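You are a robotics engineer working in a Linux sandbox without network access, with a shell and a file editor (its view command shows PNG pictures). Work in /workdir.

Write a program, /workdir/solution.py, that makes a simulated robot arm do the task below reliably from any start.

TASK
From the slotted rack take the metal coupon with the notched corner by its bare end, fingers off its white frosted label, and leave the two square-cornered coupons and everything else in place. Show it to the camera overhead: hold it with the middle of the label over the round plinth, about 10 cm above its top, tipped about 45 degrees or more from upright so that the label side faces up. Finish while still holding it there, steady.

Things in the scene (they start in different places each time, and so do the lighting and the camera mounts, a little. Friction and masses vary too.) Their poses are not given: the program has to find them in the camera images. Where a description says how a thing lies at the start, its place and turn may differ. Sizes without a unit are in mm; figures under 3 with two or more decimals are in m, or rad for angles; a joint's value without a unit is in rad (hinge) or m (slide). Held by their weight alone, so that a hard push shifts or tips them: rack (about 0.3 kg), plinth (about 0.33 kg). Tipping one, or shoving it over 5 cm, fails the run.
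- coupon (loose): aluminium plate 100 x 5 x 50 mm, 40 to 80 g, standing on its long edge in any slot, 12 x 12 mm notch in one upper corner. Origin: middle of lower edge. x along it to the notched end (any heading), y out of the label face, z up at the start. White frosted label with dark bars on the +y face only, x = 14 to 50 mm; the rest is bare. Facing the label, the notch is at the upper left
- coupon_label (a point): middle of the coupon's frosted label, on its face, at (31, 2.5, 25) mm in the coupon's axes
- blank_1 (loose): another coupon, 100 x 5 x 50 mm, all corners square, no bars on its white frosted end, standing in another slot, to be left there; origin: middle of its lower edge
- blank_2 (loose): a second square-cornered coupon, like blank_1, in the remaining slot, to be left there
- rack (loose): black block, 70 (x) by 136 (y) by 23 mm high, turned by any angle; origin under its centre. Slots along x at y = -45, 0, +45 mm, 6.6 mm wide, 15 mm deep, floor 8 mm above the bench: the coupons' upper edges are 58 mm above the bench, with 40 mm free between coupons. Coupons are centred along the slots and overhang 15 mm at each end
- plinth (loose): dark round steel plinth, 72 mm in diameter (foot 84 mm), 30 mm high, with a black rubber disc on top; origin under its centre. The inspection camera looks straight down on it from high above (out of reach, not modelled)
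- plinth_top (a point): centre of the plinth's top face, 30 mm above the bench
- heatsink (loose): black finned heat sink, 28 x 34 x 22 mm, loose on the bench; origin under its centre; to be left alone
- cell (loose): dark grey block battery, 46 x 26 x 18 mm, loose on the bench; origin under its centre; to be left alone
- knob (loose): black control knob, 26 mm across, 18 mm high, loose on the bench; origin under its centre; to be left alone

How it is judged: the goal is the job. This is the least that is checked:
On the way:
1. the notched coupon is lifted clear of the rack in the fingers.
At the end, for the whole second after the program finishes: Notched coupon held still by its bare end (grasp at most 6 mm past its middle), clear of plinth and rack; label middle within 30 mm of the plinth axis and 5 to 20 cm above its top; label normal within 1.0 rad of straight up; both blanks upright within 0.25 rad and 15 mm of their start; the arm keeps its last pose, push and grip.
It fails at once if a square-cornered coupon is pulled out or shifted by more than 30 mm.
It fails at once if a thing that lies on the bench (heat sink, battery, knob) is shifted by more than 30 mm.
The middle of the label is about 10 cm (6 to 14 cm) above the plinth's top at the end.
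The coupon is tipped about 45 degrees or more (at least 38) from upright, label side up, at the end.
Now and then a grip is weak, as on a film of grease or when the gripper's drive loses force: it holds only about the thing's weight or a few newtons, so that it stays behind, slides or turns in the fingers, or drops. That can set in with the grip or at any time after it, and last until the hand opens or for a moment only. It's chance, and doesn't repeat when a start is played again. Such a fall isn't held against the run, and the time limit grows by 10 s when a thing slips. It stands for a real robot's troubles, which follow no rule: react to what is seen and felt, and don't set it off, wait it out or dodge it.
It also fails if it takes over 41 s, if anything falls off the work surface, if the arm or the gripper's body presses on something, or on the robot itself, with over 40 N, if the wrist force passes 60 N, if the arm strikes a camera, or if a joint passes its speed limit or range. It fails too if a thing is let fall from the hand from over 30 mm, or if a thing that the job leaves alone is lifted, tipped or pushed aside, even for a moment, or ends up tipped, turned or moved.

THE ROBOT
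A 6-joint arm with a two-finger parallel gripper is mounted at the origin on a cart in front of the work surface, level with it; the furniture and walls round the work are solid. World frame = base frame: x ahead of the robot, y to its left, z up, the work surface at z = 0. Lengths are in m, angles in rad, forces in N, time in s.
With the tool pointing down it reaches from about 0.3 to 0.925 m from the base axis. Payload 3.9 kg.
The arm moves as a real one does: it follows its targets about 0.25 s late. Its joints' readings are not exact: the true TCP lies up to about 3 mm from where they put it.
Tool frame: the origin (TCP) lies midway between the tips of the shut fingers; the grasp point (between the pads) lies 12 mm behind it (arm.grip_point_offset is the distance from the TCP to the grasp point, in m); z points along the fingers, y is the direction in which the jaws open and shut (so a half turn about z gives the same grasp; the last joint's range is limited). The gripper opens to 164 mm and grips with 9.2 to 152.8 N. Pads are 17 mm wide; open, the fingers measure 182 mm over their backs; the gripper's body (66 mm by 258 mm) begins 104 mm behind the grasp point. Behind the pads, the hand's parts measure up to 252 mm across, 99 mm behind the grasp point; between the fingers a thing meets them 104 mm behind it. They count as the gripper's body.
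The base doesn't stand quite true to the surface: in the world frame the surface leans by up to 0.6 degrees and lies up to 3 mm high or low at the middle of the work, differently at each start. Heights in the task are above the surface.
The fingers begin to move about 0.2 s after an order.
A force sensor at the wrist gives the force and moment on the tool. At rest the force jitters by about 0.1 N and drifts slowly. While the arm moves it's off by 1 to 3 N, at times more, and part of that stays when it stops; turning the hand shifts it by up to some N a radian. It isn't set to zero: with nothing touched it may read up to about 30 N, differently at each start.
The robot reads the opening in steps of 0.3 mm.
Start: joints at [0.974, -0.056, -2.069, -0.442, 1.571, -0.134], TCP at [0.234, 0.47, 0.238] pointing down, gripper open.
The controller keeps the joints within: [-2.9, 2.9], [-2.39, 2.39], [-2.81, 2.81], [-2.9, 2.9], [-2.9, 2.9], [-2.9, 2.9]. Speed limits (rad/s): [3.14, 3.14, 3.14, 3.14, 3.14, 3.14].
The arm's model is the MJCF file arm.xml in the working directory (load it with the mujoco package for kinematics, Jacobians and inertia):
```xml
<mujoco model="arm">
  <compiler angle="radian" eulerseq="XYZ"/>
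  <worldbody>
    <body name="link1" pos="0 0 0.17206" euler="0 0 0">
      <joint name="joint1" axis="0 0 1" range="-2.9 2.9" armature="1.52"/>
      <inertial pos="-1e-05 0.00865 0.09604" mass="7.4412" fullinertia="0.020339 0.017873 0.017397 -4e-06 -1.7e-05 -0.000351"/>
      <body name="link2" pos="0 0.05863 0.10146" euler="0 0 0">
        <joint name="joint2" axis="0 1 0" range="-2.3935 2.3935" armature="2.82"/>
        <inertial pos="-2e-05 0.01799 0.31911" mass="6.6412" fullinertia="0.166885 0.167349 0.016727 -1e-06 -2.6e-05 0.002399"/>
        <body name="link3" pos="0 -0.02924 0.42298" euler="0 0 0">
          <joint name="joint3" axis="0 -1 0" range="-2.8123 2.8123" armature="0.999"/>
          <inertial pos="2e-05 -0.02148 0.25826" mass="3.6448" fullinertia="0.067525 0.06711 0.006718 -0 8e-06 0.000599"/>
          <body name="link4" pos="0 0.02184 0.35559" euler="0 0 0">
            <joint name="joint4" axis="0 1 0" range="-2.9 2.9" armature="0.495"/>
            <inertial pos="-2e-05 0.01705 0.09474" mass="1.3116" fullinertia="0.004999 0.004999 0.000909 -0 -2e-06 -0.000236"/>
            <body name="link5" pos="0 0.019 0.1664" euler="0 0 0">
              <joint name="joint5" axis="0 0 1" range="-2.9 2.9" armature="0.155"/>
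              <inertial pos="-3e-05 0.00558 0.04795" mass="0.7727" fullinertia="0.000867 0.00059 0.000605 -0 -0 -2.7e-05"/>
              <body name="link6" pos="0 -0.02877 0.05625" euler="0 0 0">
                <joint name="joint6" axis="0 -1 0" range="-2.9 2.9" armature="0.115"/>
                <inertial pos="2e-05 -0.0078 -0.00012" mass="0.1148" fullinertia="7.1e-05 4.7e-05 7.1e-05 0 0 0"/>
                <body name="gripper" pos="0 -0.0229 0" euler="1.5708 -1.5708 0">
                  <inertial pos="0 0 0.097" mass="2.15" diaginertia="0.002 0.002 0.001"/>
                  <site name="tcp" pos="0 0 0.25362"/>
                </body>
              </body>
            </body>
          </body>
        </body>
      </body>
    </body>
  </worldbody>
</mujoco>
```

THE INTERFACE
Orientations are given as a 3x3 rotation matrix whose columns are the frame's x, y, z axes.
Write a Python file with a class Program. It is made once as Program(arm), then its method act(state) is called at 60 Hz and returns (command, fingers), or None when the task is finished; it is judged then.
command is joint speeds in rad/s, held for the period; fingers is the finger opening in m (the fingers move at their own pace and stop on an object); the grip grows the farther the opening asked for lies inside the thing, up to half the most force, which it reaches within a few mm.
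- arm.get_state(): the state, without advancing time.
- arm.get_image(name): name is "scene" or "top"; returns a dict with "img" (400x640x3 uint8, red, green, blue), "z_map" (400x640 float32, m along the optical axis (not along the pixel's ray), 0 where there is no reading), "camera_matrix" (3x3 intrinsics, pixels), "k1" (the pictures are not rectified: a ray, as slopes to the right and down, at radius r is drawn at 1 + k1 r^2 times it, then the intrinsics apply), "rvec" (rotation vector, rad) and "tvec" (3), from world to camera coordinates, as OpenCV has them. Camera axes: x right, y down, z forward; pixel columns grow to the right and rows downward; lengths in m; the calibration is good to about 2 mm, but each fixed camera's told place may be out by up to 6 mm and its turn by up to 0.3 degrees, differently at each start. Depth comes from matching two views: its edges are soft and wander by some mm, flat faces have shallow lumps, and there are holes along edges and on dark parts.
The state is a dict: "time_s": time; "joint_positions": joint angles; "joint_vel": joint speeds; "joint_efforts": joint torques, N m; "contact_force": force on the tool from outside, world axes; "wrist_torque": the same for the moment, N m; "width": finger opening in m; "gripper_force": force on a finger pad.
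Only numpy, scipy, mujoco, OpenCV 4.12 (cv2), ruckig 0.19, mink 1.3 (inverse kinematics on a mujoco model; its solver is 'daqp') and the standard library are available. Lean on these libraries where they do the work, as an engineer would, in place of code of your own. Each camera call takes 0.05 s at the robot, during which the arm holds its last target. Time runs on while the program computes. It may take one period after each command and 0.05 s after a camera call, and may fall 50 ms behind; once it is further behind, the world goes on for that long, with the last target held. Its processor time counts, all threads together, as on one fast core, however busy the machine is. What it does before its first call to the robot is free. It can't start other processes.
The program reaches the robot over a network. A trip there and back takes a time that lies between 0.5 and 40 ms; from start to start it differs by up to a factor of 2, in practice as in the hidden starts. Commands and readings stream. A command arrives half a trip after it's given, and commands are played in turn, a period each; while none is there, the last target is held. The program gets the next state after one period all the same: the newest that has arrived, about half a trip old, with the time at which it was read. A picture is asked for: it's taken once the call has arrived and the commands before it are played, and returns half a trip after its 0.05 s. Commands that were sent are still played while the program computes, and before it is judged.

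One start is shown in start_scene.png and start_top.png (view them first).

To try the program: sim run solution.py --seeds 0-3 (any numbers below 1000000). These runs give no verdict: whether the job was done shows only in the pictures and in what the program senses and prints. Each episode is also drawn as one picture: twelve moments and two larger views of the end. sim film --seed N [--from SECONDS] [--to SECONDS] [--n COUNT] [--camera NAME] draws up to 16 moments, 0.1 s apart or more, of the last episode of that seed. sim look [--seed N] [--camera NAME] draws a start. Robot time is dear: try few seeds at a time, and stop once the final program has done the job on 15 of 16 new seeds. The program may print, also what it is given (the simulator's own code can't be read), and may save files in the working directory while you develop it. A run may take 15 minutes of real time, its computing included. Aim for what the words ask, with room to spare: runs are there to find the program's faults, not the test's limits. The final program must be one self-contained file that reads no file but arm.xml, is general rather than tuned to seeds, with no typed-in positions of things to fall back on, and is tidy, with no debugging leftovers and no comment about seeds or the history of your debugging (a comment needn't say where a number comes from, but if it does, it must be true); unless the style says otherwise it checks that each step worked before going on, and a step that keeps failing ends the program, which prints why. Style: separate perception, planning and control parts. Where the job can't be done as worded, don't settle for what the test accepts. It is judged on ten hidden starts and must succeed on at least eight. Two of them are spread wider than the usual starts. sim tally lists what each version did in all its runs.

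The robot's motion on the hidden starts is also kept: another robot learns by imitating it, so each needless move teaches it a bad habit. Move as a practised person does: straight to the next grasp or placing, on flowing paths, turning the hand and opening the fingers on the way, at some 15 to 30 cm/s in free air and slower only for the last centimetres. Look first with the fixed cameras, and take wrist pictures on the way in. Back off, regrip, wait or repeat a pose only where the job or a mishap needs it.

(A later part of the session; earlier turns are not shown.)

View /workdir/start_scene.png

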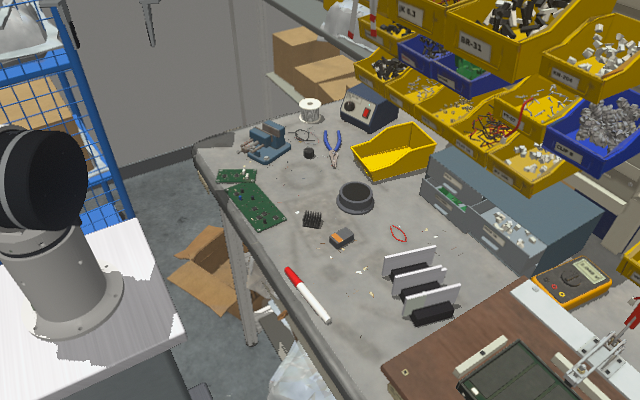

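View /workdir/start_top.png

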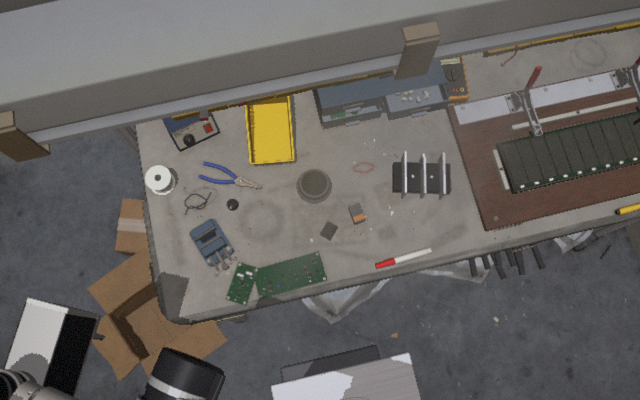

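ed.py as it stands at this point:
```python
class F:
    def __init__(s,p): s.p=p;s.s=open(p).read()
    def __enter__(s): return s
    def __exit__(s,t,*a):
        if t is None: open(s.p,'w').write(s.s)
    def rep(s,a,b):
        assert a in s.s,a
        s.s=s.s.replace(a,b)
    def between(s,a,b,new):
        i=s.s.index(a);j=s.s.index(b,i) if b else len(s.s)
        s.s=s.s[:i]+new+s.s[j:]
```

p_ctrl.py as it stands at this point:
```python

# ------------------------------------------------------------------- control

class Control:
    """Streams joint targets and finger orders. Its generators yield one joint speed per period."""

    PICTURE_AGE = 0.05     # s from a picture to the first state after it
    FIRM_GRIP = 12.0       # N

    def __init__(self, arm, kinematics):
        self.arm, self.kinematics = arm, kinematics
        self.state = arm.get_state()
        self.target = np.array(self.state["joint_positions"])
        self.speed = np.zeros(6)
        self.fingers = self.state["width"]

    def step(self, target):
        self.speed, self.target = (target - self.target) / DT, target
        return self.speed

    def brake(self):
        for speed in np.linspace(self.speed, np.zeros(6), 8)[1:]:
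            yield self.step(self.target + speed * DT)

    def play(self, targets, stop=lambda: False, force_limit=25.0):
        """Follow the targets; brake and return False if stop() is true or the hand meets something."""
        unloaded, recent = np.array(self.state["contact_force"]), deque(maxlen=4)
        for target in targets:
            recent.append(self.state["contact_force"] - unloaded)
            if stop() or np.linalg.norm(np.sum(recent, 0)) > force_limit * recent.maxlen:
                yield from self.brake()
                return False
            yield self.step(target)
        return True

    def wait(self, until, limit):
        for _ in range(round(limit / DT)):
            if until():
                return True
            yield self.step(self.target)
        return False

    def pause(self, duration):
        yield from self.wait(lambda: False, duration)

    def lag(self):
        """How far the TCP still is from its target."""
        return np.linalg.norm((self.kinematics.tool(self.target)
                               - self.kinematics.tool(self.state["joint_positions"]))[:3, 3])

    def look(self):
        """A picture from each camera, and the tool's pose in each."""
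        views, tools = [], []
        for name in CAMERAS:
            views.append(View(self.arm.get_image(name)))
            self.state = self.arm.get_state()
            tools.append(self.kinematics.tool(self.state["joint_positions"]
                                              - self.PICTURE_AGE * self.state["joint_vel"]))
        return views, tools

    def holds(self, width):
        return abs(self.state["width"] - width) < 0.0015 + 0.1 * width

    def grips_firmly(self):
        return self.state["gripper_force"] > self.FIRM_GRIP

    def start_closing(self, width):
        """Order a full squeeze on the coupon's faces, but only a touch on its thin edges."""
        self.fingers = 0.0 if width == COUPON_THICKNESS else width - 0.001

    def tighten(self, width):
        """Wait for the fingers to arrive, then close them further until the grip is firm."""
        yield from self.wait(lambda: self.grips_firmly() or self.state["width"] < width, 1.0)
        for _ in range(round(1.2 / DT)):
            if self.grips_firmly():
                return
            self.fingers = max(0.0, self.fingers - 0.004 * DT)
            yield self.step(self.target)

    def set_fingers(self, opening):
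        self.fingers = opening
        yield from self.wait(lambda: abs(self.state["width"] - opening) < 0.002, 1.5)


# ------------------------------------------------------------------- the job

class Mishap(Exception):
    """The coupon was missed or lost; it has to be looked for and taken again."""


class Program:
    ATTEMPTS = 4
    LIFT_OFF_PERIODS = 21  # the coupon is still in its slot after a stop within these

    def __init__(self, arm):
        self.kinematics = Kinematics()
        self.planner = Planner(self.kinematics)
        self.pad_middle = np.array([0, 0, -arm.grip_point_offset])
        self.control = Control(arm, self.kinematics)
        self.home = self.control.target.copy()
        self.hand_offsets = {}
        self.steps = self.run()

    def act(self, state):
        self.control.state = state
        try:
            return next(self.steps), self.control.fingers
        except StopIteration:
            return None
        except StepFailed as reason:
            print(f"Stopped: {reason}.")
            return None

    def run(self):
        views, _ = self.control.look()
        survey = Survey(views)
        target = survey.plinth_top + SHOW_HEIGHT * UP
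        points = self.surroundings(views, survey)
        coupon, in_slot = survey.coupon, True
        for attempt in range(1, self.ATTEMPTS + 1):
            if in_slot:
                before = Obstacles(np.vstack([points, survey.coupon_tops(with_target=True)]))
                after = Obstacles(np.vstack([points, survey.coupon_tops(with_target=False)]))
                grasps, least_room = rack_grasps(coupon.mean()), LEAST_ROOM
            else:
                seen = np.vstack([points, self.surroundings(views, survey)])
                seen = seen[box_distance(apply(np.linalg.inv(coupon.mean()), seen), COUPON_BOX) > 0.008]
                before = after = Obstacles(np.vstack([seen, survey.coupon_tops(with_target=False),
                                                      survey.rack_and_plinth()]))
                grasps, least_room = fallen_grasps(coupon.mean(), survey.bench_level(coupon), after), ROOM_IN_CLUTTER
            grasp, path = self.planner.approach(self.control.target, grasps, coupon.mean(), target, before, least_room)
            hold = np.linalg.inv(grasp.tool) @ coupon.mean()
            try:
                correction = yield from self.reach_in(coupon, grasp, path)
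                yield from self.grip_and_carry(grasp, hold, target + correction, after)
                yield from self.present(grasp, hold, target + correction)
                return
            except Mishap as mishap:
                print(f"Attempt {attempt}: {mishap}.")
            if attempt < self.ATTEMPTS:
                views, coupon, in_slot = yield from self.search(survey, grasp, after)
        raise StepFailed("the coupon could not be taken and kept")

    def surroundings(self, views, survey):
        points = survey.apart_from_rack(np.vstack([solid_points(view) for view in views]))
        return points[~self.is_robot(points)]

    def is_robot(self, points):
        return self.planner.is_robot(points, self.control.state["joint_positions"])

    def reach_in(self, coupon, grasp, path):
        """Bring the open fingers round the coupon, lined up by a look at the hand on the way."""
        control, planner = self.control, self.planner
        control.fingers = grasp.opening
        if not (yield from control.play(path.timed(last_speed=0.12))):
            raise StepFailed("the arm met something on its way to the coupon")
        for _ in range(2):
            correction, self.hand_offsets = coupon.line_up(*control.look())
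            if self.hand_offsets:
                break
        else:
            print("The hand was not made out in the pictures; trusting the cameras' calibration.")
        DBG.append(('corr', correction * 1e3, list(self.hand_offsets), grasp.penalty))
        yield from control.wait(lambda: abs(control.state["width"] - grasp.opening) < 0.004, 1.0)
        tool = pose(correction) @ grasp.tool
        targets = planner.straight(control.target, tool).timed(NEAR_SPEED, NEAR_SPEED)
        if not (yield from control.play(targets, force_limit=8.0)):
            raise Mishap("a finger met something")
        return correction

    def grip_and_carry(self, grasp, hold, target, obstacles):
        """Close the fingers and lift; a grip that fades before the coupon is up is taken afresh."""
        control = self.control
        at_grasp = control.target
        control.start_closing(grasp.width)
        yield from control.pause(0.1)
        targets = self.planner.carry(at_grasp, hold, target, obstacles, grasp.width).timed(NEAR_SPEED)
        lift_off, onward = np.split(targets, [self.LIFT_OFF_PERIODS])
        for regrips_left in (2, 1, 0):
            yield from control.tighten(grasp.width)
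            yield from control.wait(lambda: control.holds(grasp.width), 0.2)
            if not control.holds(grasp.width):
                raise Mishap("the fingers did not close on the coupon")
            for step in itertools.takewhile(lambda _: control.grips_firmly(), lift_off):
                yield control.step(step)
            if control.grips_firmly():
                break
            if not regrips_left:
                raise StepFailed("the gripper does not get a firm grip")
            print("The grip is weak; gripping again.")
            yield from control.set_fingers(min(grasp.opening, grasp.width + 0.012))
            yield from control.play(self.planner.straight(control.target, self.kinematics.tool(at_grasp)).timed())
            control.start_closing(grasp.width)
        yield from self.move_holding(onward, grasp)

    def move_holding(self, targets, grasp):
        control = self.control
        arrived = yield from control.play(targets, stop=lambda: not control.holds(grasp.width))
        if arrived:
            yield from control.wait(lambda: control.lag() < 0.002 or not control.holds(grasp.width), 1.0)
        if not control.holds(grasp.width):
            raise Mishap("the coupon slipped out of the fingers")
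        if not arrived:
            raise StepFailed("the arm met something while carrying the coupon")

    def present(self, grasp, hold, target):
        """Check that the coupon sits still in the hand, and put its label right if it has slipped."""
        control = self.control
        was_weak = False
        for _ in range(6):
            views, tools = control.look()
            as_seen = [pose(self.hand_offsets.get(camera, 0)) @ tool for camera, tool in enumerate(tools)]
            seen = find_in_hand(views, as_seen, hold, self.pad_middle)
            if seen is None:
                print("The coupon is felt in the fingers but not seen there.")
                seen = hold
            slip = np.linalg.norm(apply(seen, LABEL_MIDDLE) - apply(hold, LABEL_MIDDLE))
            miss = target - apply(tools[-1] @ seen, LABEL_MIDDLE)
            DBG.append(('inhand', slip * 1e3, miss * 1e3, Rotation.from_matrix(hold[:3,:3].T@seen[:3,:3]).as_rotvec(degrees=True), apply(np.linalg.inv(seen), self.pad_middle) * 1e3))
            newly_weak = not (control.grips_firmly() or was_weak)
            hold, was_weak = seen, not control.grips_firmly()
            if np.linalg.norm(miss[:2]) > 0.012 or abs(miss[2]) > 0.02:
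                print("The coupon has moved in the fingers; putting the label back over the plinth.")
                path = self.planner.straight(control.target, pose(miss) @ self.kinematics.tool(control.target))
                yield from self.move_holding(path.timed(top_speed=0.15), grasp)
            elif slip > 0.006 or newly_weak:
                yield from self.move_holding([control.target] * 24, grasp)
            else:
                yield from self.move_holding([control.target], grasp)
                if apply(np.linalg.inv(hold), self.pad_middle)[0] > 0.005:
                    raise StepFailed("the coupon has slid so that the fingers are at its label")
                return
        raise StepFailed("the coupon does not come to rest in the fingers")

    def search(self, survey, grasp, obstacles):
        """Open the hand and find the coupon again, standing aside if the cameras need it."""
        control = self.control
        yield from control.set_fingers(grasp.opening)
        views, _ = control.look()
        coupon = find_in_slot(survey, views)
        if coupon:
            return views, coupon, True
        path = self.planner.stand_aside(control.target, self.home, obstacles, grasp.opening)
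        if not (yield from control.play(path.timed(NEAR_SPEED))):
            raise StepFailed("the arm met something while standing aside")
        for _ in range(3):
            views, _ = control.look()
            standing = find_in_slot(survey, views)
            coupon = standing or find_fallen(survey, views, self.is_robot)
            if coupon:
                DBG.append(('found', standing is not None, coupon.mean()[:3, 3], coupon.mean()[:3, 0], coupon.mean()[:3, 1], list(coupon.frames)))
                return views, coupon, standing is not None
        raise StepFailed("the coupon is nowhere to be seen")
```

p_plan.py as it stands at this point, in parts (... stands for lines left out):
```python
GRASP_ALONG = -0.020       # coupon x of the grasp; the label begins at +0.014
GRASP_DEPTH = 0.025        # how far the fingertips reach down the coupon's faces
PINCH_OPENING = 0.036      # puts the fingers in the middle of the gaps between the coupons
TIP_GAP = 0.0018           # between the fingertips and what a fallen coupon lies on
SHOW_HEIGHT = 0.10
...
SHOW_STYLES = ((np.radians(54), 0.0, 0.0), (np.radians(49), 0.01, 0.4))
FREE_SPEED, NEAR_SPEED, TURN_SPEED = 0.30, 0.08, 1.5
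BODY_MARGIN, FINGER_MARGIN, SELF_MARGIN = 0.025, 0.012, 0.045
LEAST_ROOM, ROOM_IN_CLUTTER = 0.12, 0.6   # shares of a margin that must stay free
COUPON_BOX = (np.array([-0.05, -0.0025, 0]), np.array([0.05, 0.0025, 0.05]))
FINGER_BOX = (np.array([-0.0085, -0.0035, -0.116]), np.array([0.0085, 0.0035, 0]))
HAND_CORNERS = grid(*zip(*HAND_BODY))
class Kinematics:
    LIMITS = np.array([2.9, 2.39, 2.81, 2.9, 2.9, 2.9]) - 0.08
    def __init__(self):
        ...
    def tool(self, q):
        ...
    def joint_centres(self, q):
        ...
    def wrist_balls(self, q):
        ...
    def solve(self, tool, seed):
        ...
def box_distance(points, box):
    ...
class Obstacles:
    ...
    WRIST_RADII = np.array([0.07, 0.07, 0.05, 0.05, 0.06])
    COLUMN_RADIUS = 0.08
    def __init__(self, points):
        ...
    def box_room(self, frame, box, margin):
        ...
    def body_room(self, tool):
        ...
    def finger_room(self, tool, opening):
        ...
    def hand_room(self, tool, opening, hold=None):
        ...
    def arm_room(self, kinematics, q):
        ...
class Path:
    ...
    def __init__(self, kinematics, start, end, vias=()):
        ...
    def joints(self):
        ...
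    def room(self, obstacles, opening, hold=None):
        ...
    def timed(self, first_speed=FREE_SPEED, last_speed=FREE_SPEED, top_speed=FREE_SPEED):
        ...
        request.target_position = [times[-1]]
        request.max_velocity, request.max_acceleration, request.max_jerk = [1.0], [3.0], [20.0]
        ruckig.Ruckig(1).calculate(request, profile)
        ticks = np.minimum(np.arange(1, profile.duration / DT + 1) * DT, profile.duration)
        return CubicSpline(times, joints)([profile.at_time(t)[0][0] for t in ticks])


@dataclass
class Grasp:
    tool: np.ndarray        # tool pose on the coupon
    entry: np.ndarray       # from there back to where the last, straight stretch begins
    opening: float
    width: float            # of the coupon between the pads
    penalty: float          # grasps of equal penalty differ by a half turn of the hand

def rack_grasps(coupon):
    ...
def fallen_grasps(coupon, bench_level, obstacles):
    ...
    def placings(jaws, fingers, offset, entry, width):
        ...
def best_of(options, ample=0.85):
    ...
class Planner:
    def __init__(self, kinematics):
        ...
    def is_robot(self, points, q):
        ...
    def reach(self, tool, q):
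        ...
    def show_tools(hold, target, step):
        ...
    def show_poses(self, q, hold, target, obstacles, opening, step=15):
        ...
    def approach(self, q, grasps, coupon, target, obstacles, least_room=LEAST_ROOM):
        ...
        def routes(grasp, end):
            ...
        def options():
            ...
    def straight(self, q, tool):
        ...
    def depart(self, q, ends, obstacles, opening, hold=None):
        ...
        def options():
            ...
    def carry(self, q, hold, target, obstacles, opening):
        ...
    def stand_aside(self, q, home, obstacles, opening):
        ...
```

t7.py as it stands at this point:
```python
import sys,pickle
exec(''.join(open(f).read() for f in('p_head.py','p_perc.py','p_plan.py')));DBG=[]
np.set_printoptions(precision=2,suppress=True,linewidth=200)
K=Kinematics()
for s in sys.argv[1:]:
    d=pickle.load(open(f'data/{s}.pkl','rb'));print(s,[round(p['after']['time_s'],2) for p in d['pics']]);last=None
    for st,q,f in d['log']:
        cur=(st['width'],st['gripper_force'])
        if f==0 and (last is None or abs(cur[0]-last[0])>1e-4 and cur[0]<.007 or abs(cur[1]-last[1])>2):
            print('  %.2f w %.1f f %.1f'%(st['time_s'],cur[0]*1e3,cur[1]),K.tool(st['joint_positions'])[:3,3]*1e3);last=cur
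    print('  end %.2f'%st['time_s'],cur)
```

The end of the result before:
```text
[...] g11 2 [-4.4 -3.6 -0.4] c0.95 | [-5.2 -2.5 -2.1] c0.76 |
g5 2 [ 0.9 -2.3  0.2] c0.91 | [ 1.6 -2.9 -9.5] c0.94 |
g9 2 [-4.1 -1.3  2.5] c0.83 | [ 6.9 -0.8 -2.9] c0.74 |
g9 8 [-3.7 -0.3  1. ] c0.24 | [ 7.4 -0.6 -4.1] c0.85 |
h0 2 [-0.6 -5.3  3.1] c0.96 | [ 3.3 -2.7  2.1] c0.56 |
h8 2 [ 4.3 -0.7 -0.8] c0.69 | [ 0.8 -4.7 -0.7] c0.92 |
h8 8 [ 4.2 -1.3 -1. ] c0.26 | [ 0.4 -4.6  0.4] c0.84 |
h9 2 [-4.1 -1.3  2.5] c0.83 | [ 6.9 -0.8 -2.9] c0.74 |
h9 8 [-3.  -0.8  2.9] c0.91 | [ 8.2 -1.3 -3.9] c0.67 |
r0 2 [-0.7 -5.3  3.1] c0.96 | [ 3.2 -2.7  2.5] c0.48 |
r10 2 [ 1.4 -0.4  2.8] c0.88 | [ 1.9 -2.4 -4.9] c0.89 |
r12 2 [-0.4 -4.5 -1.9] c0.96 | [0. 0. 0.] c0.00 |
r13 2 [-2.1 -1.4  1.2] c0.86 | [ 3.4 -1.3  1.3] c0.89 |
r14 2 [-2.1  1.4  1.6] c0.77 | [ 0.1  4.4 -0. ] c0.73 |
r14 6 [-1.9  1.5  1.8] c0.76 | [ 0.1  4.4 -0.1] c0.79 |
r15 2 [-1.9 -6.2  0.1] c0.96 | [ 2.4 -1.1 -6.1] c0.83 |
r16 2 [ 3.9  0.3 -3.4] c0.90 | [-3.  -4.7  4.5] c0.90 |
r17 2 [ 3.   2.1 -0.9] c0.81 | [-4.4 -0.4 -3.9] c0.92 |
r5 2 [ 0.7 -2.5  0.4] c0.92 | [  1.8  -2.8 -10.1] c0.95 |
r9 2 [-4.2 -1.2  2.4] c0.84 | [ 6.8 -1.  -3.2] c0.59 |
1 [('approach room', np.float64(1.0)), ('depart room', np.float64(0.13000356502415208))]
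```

```bash
cd /workdir; python - <<'E'
from ed import F
with F('p_ctrl.py') as f:
    f.rep('''fingers are at its label")
                return
''','''fingers are at its label")
                tip = np.degrees(np.arcsin(min(1.0, (tools[-1] @ hold)[2, 1])))
                print(f"Showing the label {1000 * np.linalg.norm(miss[:2]):.0f} mm from the plinth's axis, "
                      f"{1000 * (SHOW_HEIGHT - miss[2]):.0f} mm above its top, tipped {tip:.0f} degrees.")
                return
''')
E
cat > build.sh <<'E'
cat p_head.py p_perc.py p_plan.py p_ctrl.py | grep -v 'DBG\.' | cat -s | python -c "
import sys,re
s=sys.stdin.read()
s=re.sub(r'\n+(?=(class |def |@dataclass|# ---))',lambda m:'\n\n\n',s)
s=s.replace('@dataclass\n\n\nclass','@dataclass\nclass')
s=re.sub(r'\n\n(END, FACE)',r'\n\n\n\1',s)
open('solution.py','w').write(s.rstrip()+'\n')"
E
sh build.sh; awk 'length>120{print FILENAME":"FNR": "length}' solution.py; wc -l solution.py; sed -n 1,560p solution.py | tail -n +1 | head -c 29000
```

```bash
cd /workdir; sed -n '/^def find_fallen/,/^class Planner/p' solution.py
```

```bash
cd /workdir; sed -n '/^class Planner/,$p' solution.py
```

```bash
cd /workdir; cat > t16.py <<'E'
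import sys,pickle
exec(open('solution.py').read())
np.set_printoptions(precision=1,suppress=True,linewidth=200)
for s in 'r0 r5 r9 r10 r12 r13 r14 r15 r16 r17 f1 f6 f11'.split():
    d=pickle.load(open(f'data/{s}.pkl','rb'));pics=d['pics'];S=Survey([View(p['frame']) for p in pics[:2]]);out=[]
    ed=Edges([rectangle(.05,.0025,[0,y,.058]) for k,y in enumerate(SLOTS) if k!=S.slot]+[rectangle(.035,.068,[0,0,.023])[::-1]],.004)
    for k,f in S.rack.frames.items():
        a,_=fit_in_plane(S.maps[k].view,ed,f);b,c=fit_in_plane(View(pics[-2+k]['frame']),ed,f)
        out+=[(np.linalg.inv(a)@b)[:2,3]*1e3 if c>.35 else 'hidden','c%.2f'%c]
    print(s,*out)
E
python t16.py
```

```text
solution.py:580: 121
solution.py:734: 121
1243 solution.py
"""Take the notched coupon from the rack and show its label over the plinth.

Perception finds things in the two fixed cameras' pictures, planning chooses the grasp and
the paths, control plays them and watches the grip. Program ties the steps together.
"""
import copy
import itertools
from collections import deque
from dataclasses import dataclass
from functools import cached_property

import cv2
import mink
import mujoco
import numpy as np
import ruckig
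from scipy import ndimage, optimize
from scipy.interpolate import BSpline, CubicSpline
from scipy.spatial import cKDTree
from scipy.spatial.transform import Rotation

cv2.setNumThreads(1)

DT = 1 / 60
UP = np.array([0.0, 0.0, 1.0])
CAMERAS = ("scene", "top")

# Sizes of the things, in m.
COUPON_LENGTH, COUPON_THICKNESS, COUPON_HEIGHT = 0.100, 0.005, 0.050
NOTCH = 0.012
LABEL_MIDDLE = np.array([0.031, 0.0025, 0.025])
RACK_HALF = np.array([0.035, 0.068])
RACK_HEIGHT, SLOT_FLOOR = 0.023, 0.008
SLOTS = (-0.045, 0.0, 0.045)
PLINTH_RADIUS, PLINTH_FOOT_RADIUS, PLINTH_HEIGHT = 0.036, 0.042, 0.030
DISC_RADIUS = 0.029

# The hand in the tool frame: its body as a (low, high) box, and the black panels on the body's
# long sides as x of the face, half length and z of the edge nearest the fingers.
HAND_BODY = (np.array([-0.032, -0.129, -0.2536]), np.array([0.032, 0.129, -0.116]))
PANEL = (0.032, 0.1215, -0.131)


class StepFailed(Exception):
    """A step did not work and the job cannot go on."""


def pose(position=(0, 0, 0), rotation=np.eye(3)):
    matrix = np.eye(4)
    matrix[:3, :3], matrix[:3, 3] = rotation, position
    return matrix


def turn(axis, angle):
    return cv2.Rodrigues(np.asarray(axis, float) * angle)[0]


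def unit(vector):
    return vector / np.linalg.norm(vector)


def apply(frame, points):
    return np.asarray(points) @ frame[:3, :3].T + frame[:3, 3]


def grid(*axes):
    return np.stack(np.meshgrid(*axes, indexing="ij"), -1).reshape(-1, len(axes))


# ---------------------------------------------------------------- perception


class View:
    """One camera's picture with its geometry."""

    def __init__(self, frame):
        self.grey = cv2.cvtColor(frame["img"], cv2.COLOR_RGB2GRAY).astype(np.float32)
        self.depth = frame["z_map"]
        self.intrinsics, self.k1 = frame["camera_matrix"], frame["k1"]
        self.rotation = cv2.Rodrigues(np.asarray(frame["rvec"], float))[0]
        self.centre = -self.rotation.T @ frame["tvec"]

    def project(self, points):
        local = (points - self.centre) @ self.rotation.T
        slopes = local[..., :2] / local[..., 2:]
        slopes = slopes * (1 + self.k1 * (slopes ** 2).sum(-1, keepdims=True))
        return slopes * np.diag(self.intrinsics)[:2] + self.intrinsics[:2, 2]

    def depth_of(self, points):
        return (points - self.centre) @ self.rotation[2]

    def contains(self, points):
        pixels = self.project(points)
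        return ((pixels > 2) & (pixels < np.array(self.grey.shape[::-1]) - 3)).all(-1)

    def rays(self, pixels):
        """World directions through the pixels, scaled to unit depth."""
        slopes = cv2.undistortPoints(np.asarray(pixels, float).reshape(-1, 1, 2), self.intrinsics,
                                     np.array([self.k1, 0, 0, 0]))[:, 0]
        return np.column_stack([slopes, np.ones(len(slopes))]) @ self.rotation

    def window(self, points, margin=2):
        """The pixels (column, row) of the box round the points' images."""
        image = self.project(points)
        low = np.maximum(np.floor(image.min(0)) - margin, 0).astype(int)
        high = np.minimum(np.ceil(image.max(0)) + margin + 1, self.grey.shape[::-1]).astype(int)
        return grid(np.arange(low[0], high[0]), np.arange(low[1], high[1]))

    def cloud(self, pixels=None):
        """World points and grey values of the pixels that have a depth reading."""
        if pixels is None:
            pixels = grid(np.arange(self.grey.shape[1]), np.arange(self.grey.shape[0]))
        pixels = pixels[self.depth[pixels[:, 1], pixels[:, 0]] > 0]
        if not len(pixels):
            return np.zeros((0, 3)), np.zeros(0)
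        columns, rows = pixels.T
        points = self.centre + self.rays(pixels) * self.depth[rows, columns, None]
        return points, self.grey[rows, columns]

    def sample(self, pixels, image=None):
        image = self.grey if image is None else image
        where = pixels.astype(np.float32).reshape(-1, pixels.shape[-2], 2)
        values = cv2.remap(image, where, None, cv2.INTER_LINEAR, borderMode=cv2.BORDER_REPLICATE)
        return values.reshape(pixels.shape[:-1])


def cast(origin, directions, boxes):
    """Ray lengths to, and index and face axis of, the nearest of the (low, high) boxes."""
    length = np.full(len(directions), np.inf)
    index, axis = np.full(len(directions), -1), np.zeros(len(directions), int)
    inverse = 1 / np.where(directions == 0, 1e-12, directions).T
    for number, (low, high) in enumerate(boxes):
        a, b = (low - origin)[:, None] * inverse, (high - origin)[:, None] * inverse
        enter = np.minimum(a, b)
        near = enter.max(0)
        hit = (near < np.maximum(a, b).min(0)) & (near < length) & (near > 0)
        length[hit], index[hit], axis[hit] = near[hit], number, enter[:, hit].argmax(0)
    return length, index, axis


def fit_bench(points):
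    """Coefficients of the bench plane z = a x + b y + c."""
    plane = np.array([0, 0, np.median(points[np.abs(points[:, 2]) < 0.015, 2])])
    design = np.column_stack([points[:, :2], np.ones(len(points))])
    for band in (0.010, 0.005, 0.003, 0.003):
        near = np.abs(design @ plane - points[:, 2]) < band
        plane = np.linalg.lstsq(design[near], points[near, 2], rcond=None)[0]
    return plane


class BenchMap:
    """One camera's heights above the bench, on a grid over the arm's reach."""

    CELL = 0.004
    LOW, HIGH = np.array([0.25, -0.55]), np.array([0.85, 0.55])

    def __init__(self, view):
        self.view = view
        points, grey = view.cloud()
        inside = self.covers(points)
        self.points, self.grey = points[inside], grey[inside]
        self.plane = fit_bench(self.points[::7])
        self.heights = self.points[:, 2] - self.level(self.points[:, :2])
        self.bench_grey = np.median(self.grey[np.abs(self.heights) < 0.003])

    @classmethod
    def covers(cls, points):
        return ((points > [*cls.LOW, -0.02]) & (points < [*cls.HIGH, 0.12])).all(-1)

    def level(self, xy):
        return xy @ self.plane[:2] + self.plane[2]

    def level_near(self, xy):
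        """Bench height at a place, from the bench round it."""
        near = (np.linalg.norm(self.points[:, :2] - xy, axis=1) < 0.14) & (self.heights < 0.005)
        return self.level(xy) + np.median(self.heights[near])

    def mask(self, low, high, dark=False):
        """The cells that hold a point between two heights."""
        chosen = (self.heights > low) & (self.heights < high)
        if dark:
            chosen &= self.grey < 0.65 * self.bench_grey
        cells = ((self.points[chosen, :2] - self.LOW) / self.CELL).astype(int)
        image = np.zeros(np.ceil((self.HIGH - self.LOW) / self.CELL).astype(int) + 1, np.float32)
        image[cells[:, 0], cells[:, 1]] = 1
        return image

    @classmethod
    def place(cls, cell):
        return cls.LOW + (np.array(cell) + 0.5) * cls.CELL


def match(masks, regions):
    """Per cell, how the masks cover the square regions round it, each counted with its sign."""
    score = 0
    for name, signed in regions.items():
        kernel = sum(sign * region / region.sum() for sign, region in signed)
        size = round(np.sqrt(len(kernel)))
        score = score + cv2.filter2D(masks[name], -1, kernel.reshape(size, size), borderType=cv2.BORDER_CONSTANT)
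    return score


def fit_disc(view, rough):
    """Centre a rough frame on the plinth's top, by the outline of the black rubber disc."""
    rim = np.array([turn(UP, -angle)[:, 0] for angle in np.linspace(0, 2 * np.pi, 24, endpoint=False)])
    edges = Edges([DISC_RADIUS * rim], 0.003)
    steps = np.arange(-0.01, 0.0101, 0.001)
    shifts = grid(steps, steps, [0])
    return pose(shifts[edges.contrast(view, rough, shifts).argmax()]) @ rough


def find_plinth(maps):
    """Centre of the plinth's top, as each camera sees it."""
    masks = {"top": np.mean([m.mask(0.022, 0.038, dark=True) for m in maps], 0),
             "raised": np.mean([m.mask(0.014, 0.12) for m in maps], 0)}
    steps = np.arange(-15, 16) * BenchMap.CELL
    radius = np.linalg.norm(grid(steps, steps), axis=1)
    score = match(masks, {"top": [(1, radius < PLINTH_RADIUS - 0.004)],
                          "raised": [(-1, (radius > 0.046) & (radius < 0.058))]})
    if score.max() < 0.35:
        raise StepFailed("the plinth is not to be seen")
    guess = BenchMap.place(np.unravel_index(score.argmax(), score.shape))
    centres = []
    for bench in maps:
        xy = guess
        for _ in range(3):
            top = (np.linalg.norm(bench.points[:, :2] - xy, axis=1) < 0.046) & (bench.heights > 0.024)
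            if top.sum() > 100:
                xy = bench.points[top, :2].mean(0)
        rough = pose([*xy, bench.level_near(xy) + PLINTH_HEIGHT])
        centres.append(fit_disc(bench.view, rough)[:3, 3])
    return np.array(centres)


def find_rack_roughly(maps):
    """Place and turn of the rack from its shape in the height maps."""
    masks = {"block": np.mean([m.mask(0.012, 0.034, dark=True) for m in maps], 0),
             "ridge": np.mean([m.mask(0.036, 0.066) for m in maps], 0),
             "raised": np.mean([m.mask(0.014, 0.12) for m in maps], 0)}
    steps = np.arange(-25, 26) * BenchMap.CELL
    best = (-np.inf, None, None)
    for yaw in np.radians(np.arange(0, 180, 9)):
        x, y = np.abs(grid(steps, steps) @ turn(UP, yaw)[:2, :2]).T
        to_slot = np.minimum(y, np.abs(y - SLOTS[2]))
        between = (x < RACK_HALF[0]) & (y < RACK_HALF[1]) & (to_slot > 0.012)
        outside = np.maximum(x - COUPON_LENGTH / 2, y - RACK_HALF[1])
        score = match(masks, {"ridge": [(1, (x < 0.046) & (to_slot < 0.004)), (-1, between)],
                              "block": [(1, between)],
                              "raised": [(-1, (outside > 0.008) & (outside < 0.016))]})
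        if score.max() > best[0]:
            best = (score.max(), BenchMap.place(np.unravel_index(score.argmax(), score.shape)), yaw)
    if best[0] < 0.5:
        raise StepFailed("the rack is not to be seen")
    return best[1:]


class Edges:
    """Points along a model's edges, each running with its brighter side on the left."""

    def __init__(self, polygons, spacing):
        points, along = [], []
        for corners in polygons:
            for a, b in zip(corners, np.roll(corners, -1, 0)):
                length = np.linalg.norm(b - a)
                count = max(3, round(length / spacing))
                points.append(a + np.outer((np.arange(count) + 0.5) / count, b - a))
                along.append(np.tile((b - a) / length, (count, 1)))
        self.points, self.along = np.vstack(points), np.vstack(along)

    def only(self, chosen):
        part = copy.copy(self)
        part.points, part.along = self.points[chosen], self.along[chosen]
        return part

    def normals(self, view, frame):
        """In the picture, the unit steps from the edges' bright sides to their dark sides."""
        tangent = (view.project(apply(frame, self.points + 0.001 * self.along))
                   - view.project(apply(frame, self.points)))
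        return tangent[:, ::-1] * [-1, 1] / np.linalg.norm(tangent, axis=1, keepdims=True)

    def contrast(self, view, frame, shifts=np.zeros((1, 3))):
        """How well (up to 1) the picture shows the edges, for each shift of the frame."""
        pixels = view.project(apply(frame, self.points) + shifts[:, None])
        normals = self.normals(view, frame)
        bright, dark = view.sample(pixels - 1.2 * normals), view.sample(pixels + 1.2 * normals)
        return np.tanh(6 * (bright - dark) / (bright + dark + 20)).mean(1)

    def refine(self, view, frame, twists):
        """Move the frame by the twists (shift, turn) until the edges lie on the picture's."""
        def moved(amounts):
            shift, rotation = np.split(amounts @ twists, 2)
            return pose(frame[:3, 3] + shift, cv2.Rodrigues(rotation)[0] @ frame[:3, :3])

        for reach in (2.5, 2.0, 1.75):
            steps = np.arange(-reach, reach + 0.1, 0.25)
            pixels, normals = view.project(apply(frame, self.points)), self.normals(view, frame)
            profile = view.sample(pixels[:, None] + steps[:, None] * normals[:, None])
            fall = np.maximum(-np.gradient(profile, 0.25, axis=1), 0) ** 2 + 1e-6
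            targets = pixels + normals * (fall @ steps / fall.sum(1))[:, None]
            weight = np.minimum(np.sqrt(fall.max(1)) / 25, 1)

            def residuals(amounts):
                return weight * ((view.project(apply(moved(amounts), self.points)) - targets) * normals).sum(1)

            frame = moved(optimize.least_squares(residuals, np.zeros(len(twists)), loss="soft_l1",
                                                 f_scale=0.4, x_scale=0.001, max_nfev=5).x)
        return frame


def rectangle(half_x, half_y, centre):
    """Corners of a level rectangle, anticlockwise from above."""
    return np.array([[1, 1, 0], [-1, 1, 0], [-1, -1, 0], [1, -1, 0]]) * [half_x, half_y, 0] + centre


def fit_in_plane(view, edges, frame):
    """Slide and turn a rough frame in its x-y plane until the edges fit; return it and the fit."""
    axes = frame[:3, :3].T
    twists = np.vstack([np.pad(axes[:2], ((0, 0), (0, 3))), np.pad(axes[2], (3, 0))])
    steps = np.arange(-0.014, 0.0141, 0.002)
    shifts = grid(steps, steps) @ axes[:2]
    frames = [frame @ pose(rotation=turn(UP, angle)) for angle in np.radians(np.arange(-7.5, 8, 2.5))]
    scores = np.array([edges.contrast(view, turned, shifts) for turned in frames])
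    i, j = np.unravel_index(scores.argmax(), scores.shape)
    frame = edges.refine(view, pose(shifts[j]) @ frames[i], twists)

    # The long sides say little about the place along them, so the ends get a search of their own.
    shifts = np.outer(np.arange(-0.008, 0.0081, 0.001), frame[:3, 0])
    ends = edges.only(np.abs(edges.along[:, 1]) > 0.5)
    frame = edges.refine(view, pose(shifts[ends.contrast(view, frame, shifts).argmax()]) @ frame, twists)
    return frame, edges.contrast(view, frame)[0]


def hand_offset(view, tool):
    """How far from where the joints put it one camera sees the gripper's body, and the fit (0 if unseen)."""
    low, high = HAND_BODY
    camera = apply(np.linalg.inv(tool), view.centre)
    side = np.sign(camera[0])
    outlines = [rectangle(PANEL[0], high[1], [0, 0, low[2]])[::-1]]
    if abs(camera[0]) - PANEL[0] > 0.05 * np.linalg.norm(camera):   # not edge-on
        panel = grid([side * PANEL[0]], [-PANEL[1], PANEL[1]], [low[2], PANEL[2]])[[0, 1, 3, 2]]
        outlines.append(panel if side > 0 else panel[::-1])
    edges = Edges(outlines, 0.005)
    world = apply(tool, edges.points)
    depth = view.sample(view.project(world)[None], cv2.medianBlur(view.depth, 5))[0]
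    hidden = (depth > 0) & (depth < view.depth_of(world) - 0.025)
    edges = edges.only(~hidden & view.contains(world))
    crosswise = np.abs(edges.along[:, 1]) < 0.5
    if min(crosswise.sum(), (~crosswise).sum()) < 10:
        return np.zeros(3), 0.0

    sight = unit(world.mean(0) - view.centre)
    across = np.linalg.svd(sight[None])[2][1:]
    steps = np.arange(-0.016, 0.0161, 0.002)
    shifts = grid(steps, steps) @ across
    groups = edges.only(crosswise), edges.only(~crosswise)
    seen = pose(shifts[sum(group.contrast(view, tool, shifts) for group in groups).argmax()]) @ tool

    pixels = view.window(apply(tool, grid(*zip(low, high))))[::7]
    rays, depth = view.rays(pixels), view.depth[pixels[:, 1], pixels[:, 0]]
    for _ in range(2):
        local = rays @ seen[:3, :3]
        expected, _, axis = cast(apply(np.linalg.inv(seen), view.centre), local, [HAND_BODY])
        facing = np.abs(local[np.arange(len(axis)), axis]) > 0.4
        beyond = ((depth - expected) * np.linalg.norm(rays, axis=1))[facing]
        beyond = beyond[np.abs(beyond) < 0.02]
        if len(beyond) < 30:
            return np.zeros(3), 0.0
        seen = edges.refine(view, pose(np.median(beyond) * sight) @ seen, np.pad(across, ((0, 0), (0, 3))))
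    offset = seen[:3, 3] - tool[:3, 3]
    fit = min(group.contrast(view, seen)[0] for group in groups)
    return offset, (fit if np.linalg.norm(offset) < 0.018 else 0.0)


def rack_boxes(notched=None):
    """The rack and its coupons as boxes; notched is (slot, end) or None."""
    boxes = [(np.append(-RACK_HALF, 0), np.append(RACK_HALF, RACK_HEIGHT))]
    for slot, y in enumerate(SLOTS):
        low = np.array([-COUPON_LENGTH / 2, y - COUPON_THICKNESS / 2, SLOT_FLOOR])
        high = low + [COUPON_LENGTH, COUPON_THICKNESS, COUPON_HEIGHT]
        if notched is None or notched[0] != slot:
            boxes.append((low, high))
        else:
            boxes.append((low, high - [0, 0, NOTCH]))
            boxes.append((low + [NOTCH * (notched[1] < 0), 0, 0], high - [NOTCH * (notched[1] > 0), 0, 0]))
    return boxes


END, FACE, TOP, BLOCK, BENCH = range(5)


def rack_surfaces(view, rack, pixels, notched=None):
    """Which kind of surface each pixel should show, and at what depth."""
    depth, index, axis = cast(apply(np.linalg.inv(rack), view.centre), view.rays(pixels) @ rack[:3, :3],
                              rack_boxes(notched))
    return np.where(index > 0, axis, np.where(index == 0, BLOCK, BENCH)), depth


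def fit_rack(view, rough):
    """The rack's pose and fit in one picture, from its black outline and its coupons' bright tops."""
    outlines = [rectangle(*RACK_HALF, [0, 0, z])[::-1] for z in (0, RACK_HEIGHT)]
    for y in SLOTS:
        outlines.append(rectangle(RACK_HALF[0], COUPON_THICKNESS / 2, [0, y, RACK_HEIGHT]))
        outlines.append(rectangle(COUPON_LENGTH / 2, COUPON_THICKNESS / 2, [0, y, SLOT_FLOOR + COUPON_HEIGHT]))
    edges = Edges(outlines, 0.004)
    world = apply(rough, edges.points)
    pixels, normals = view.project(world), edges.normals(view, rough)
    lightness = np.array([1, 1, 2, 0, 1])
    bright, dark = (lightness[rack_surfaces(view, rough, pixels + side * normals)[0]] for side in (-1, 1))
    visible = rack_surfaces(view, rough, pixels)[1] > view.depth_of(world) - 0.002
    return fit_in_plane(view, edges.only(visible & (bright > dark)), rough)


def notch_evidence(view, rack):
    """For each (slot, end), how much better the picture fits with that corner cut away."""
    subpixels = grid([-0.4, 0, 0.4], [-0.4, 0, 0.4])

    def misfit(pixels, notched):
        """What is left of the picture's greys once each kind of surface is given its best shade."""
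        kinds = rack_surfaces(view, rack, pixels[:, None] + subpixels, notched)[0]
        share = np.eye(5)[kinds].reshape(len(pixels), -1, 5).mean(1)
        grey = np.log(view.grey[pixels[:, 1], pixels[:, 0]] + 60)
        weight = np.ones(len(grey))
        for _ in range(4):
            shades = np.linalg.lstsq(share * weight[:, None], grey * weight, rcond=1e-3)[0]
            error = ((grey - share @ shades) / 0.05) ** 2
            weight = (1 + error) ** -0.5
        return np.log1p(error).sum()

    evidence = {}
    for (slot, y), end in itertools.product(enumerate(SLOTS), (-1, 1)):
        corner = grid(end * np.array([0.03, 0.05]), [y - 0.0025, y + 0.0025], [0.043, 0.058])
        pixels = view.window(apply(rack, corner), 2)
        evidence[slot, end] = misfit(pixels, None) - misfit(pixels, (slot, end))
    return evidence


@dataclass
class Sighting:
    """A pose as each camera places it, by camera number; their calibrations differ by some mm."""
    frames: dict

    def mean(self):
        frames = np.array(list(self.frames.values()))
        return pose(frames[:, :3, 3].mean(0), Rotation.from_matrix(frames[:, :3, :3]).mean().as_matrix())

    def moved(self, local):
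        return Sighting({camera: frame @ local for camera, frame in self.frames.items()})

    def line_up(self, views, tools):
        """From a look at the hand: what to add to the mean to have it in the arm's own frame, and
        the hand's offset in each camera that can be trusted."""
        found = {camera: hand_offset(views[camera], tools[camera]) for camera in self.frames}
        places = {camera: self.frames[camera][:3, 3] - offset for camera, (offset, fit) in found.items() if fit > 0.2}
        if not places:
            return np.zeros(3), {}
        best = places[max(places, key=lambda camera: found[camera][1])]
        places = {camera: place for camera, place in places.items() if np.linalg.norm(place - best) < 0.005}
        information, total = np.zeros((3, 3)), np.zeros(3)
        for camera, place in places.items():
            sight = unit(place - views[camera].centre)
            weight = np.eye(3) - 0.7 * np.outer(sight, sight)   # depth is the least sure
            information += weight
            total += weight @ place
        offsets = {camera: found[camera][0] for camera in places}
        return np.linalg.solve(information, total) - self.mean()[:3, 3], offsets


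def solid_points(view):
    """A thinned cloud of what stands on and round the bench, without depth's flying pixels."""
    depth, kernel = view.depth, np.ones((3, 3), np.uint8)
    spread = cv2.dilate(depth, kernel) - cv2.erode(np.where(depth > 0, depth, np.float32(9)), kernel)
    points = view.cloud(np.argwhere(spread[::2, ::2] < 0.03)[:, ::-1] * 2)[0]
    points = points[((points > [0.25, -0.7, 0.014]) & (points < [0.9, 0.6, 0.7])).all(1)]
    voxels = np.ravel_multi_index((points / 0.012 + 64).astype(int).T, (256,) * 3)
    _, which, counts = np.unique(voxels, return_inverse=True, return_counts=True)
    means = np.column_stack([np.bincount(which, points[:, k]) for k in range(3)]) / counts[:, None]
    return means[counts > 1]


class Survey:
    """What the first pictures tell: plinth, rack, notched coupon and obstacles."""

    def __init__(self, views):
        self.maps = [BenchMap(view) for view in views]
        self.plinth_top = find_plinth(self.maps).mean(0)
        xy, yaw = find_rack_roughly(self.maps)
        racks, fits = zip(*[fit_rack(m.view, pose([*xy, m.level_near(xy)], turn(UP, yaw))) for m in self.maps])
        clear = {camera: racks[camera] for camera, fit in enumerate(fits) if fit > max(0.25, 0.6 * max(fits))}
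        if not clear:
            raise StepFailed("the coupons are not to be seen in the rack")
        self.rack = Sighting(clear)

        evidence = [notch_evidence(views[camera], rack) for camera, rack in clear.items()]
        total = {corner: sum(e[corner] for e in evidence) for corner in evidence[0]}
        second, first = sorted(total, key=total.get)[-2:]
        if total[first] - total[second] < 25:
            raise StepFailed("cannot tell which coupon has the notch")
        self.slot, end = first
        self.coupon = self.rack.moved(pose([0, SLOTS[self.slot], SLOT_FLOOR], turn(UP, 0 if end > 0 else np.pi)))

    def bench_level(self, sighting):
        """Height of the bench under a thing, for the cameras that saw it."""
        return np.mean([self.maps[camera].level_near(frame[:2, 3]) for camera, frame in sighting.frames.items()])

    def apart_from_rack(self, points):
        return points[(np.abs(apply(np.linalg.inv(self.rack.mean()), points)) > [0.062, 0.078, 0.08]).any(1)]

    def coupon_tops(self, with_target):
        """Points on the upper parts of the coupons in the rack."""
        slots = [y for k, y in enumerate(SLOTS) if with_target or k != self.slot]
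        return apply(self.rack.mean(), grid(np.linspace(-0.05, 0.05, 11), slots, [0.04, 0.058]))

    def rack_and_plinth(self):
        """Points on the rack's block and round the plinth, whose edges depth rounds off."""
        block = grid(np.linspace(-1, 1, 9) * RACK_HALF[0], np.linspace(-1, 1, 17) * RACK_HALF[1], [RACK_HEIGHT])
        circle = np.array([turn(UP, angle)[:, 0] for angle in np.linspace(0, 2 * np.pi, 48)])
        return np.vstack([apply(self.rack.mean(), block), self.plinth_top + PLINTH_RADIUS * circle,
                          self.plinth_top + PLINTH_FOOT_RADIUS * circle - 0.8 * PLINTH_HEIGHT * UP])


def find_in_slot(survey, views):
    """The notched coupon if it stands in its slot, where it may have slid along, or None."""
    def ridge(view, frame):
        points = view.cloud(view.window(apply(frame, grid([-0.09, 0.09], [-0.01, 0.01], [0.02, 0.07]))))[0]
        local = apply(np.linalg.inv(frame), points)
        return local[((local > [-0.085, -0.008, 0.03]) & (local < [0.085, 0.008, 0.075])).all(1)]

    slides = []
    for camera, frame in survey.coupon.frames.items():
        before, now = ridge(survey.maps[camera].view, frame), ridge(views[camera], frame)
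        if len(before) > 30 and len(now) > 0.6 * len(before):
            change = np.percentile(now, [5, 95], axis=0) - np.percentile(before, [5, 95], axis=0)
            if abs(change[1, 2]) < 0.007 and abs(change[1, 0] - change[0, 0]) < 0.015:
                slides.append(change[:, 0].mean())
    return survey.coupon.moved(pose([np.mean(slides), 0, 0])) if slides else None


def brighter(before, view):
    gain = np.median((view.grey[::4, ::4] + 1) / (before.grey[::4, ::4] + 1))
    return view.grey > 1.15 * gain * before.grey + 8


def nearer(before, view):
    valid = ((before.depth > 0) & (view.depth > 0)).astype(np.float32)
    gained = np.clip(before.depth - view.depth, -0.012, 0.012) * valid
    return cv2.GaussianBlur(gained, (0, 0), 1.5) > 0.004 * (cv2.GaussianBlur(valid, (0, 0), 1.5) + 0.01)


def new_patch(bench, view, changed, is_robot):
    """Pixels and points of the largest patch on the bench that has changed since the first picture."""
    pixels = np.argwhere(changed(bench.view, view) & (view.depth > 0))[:, ::-1]
    points = view.cloud(pixels)[0]
    chosen = bench.covers(points)
    chosen[chosen] = ~is_robot(points[chosen])
    mask = np.zeros(view.depth.shape, np.uint8)
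    mask[pixels[chosen, 1], pixels[chosen, 0]] = 1
    mask = cv2.morphologyEx(mask, cv2.MORPH_CLOSE, np.ones((3, 3)))
    labels, count = ndimage.label(cv2.morphologyEx(mask, cv2.MORPH_OPEN, np.ones((5, 5))))
    largest = 1 + np.argmax(np.bincount(labels.ravel(), minlength=count + 2)[1:])
    chosen &= labels[pixels[:, 1], pixels[:, 0]] == largest
```

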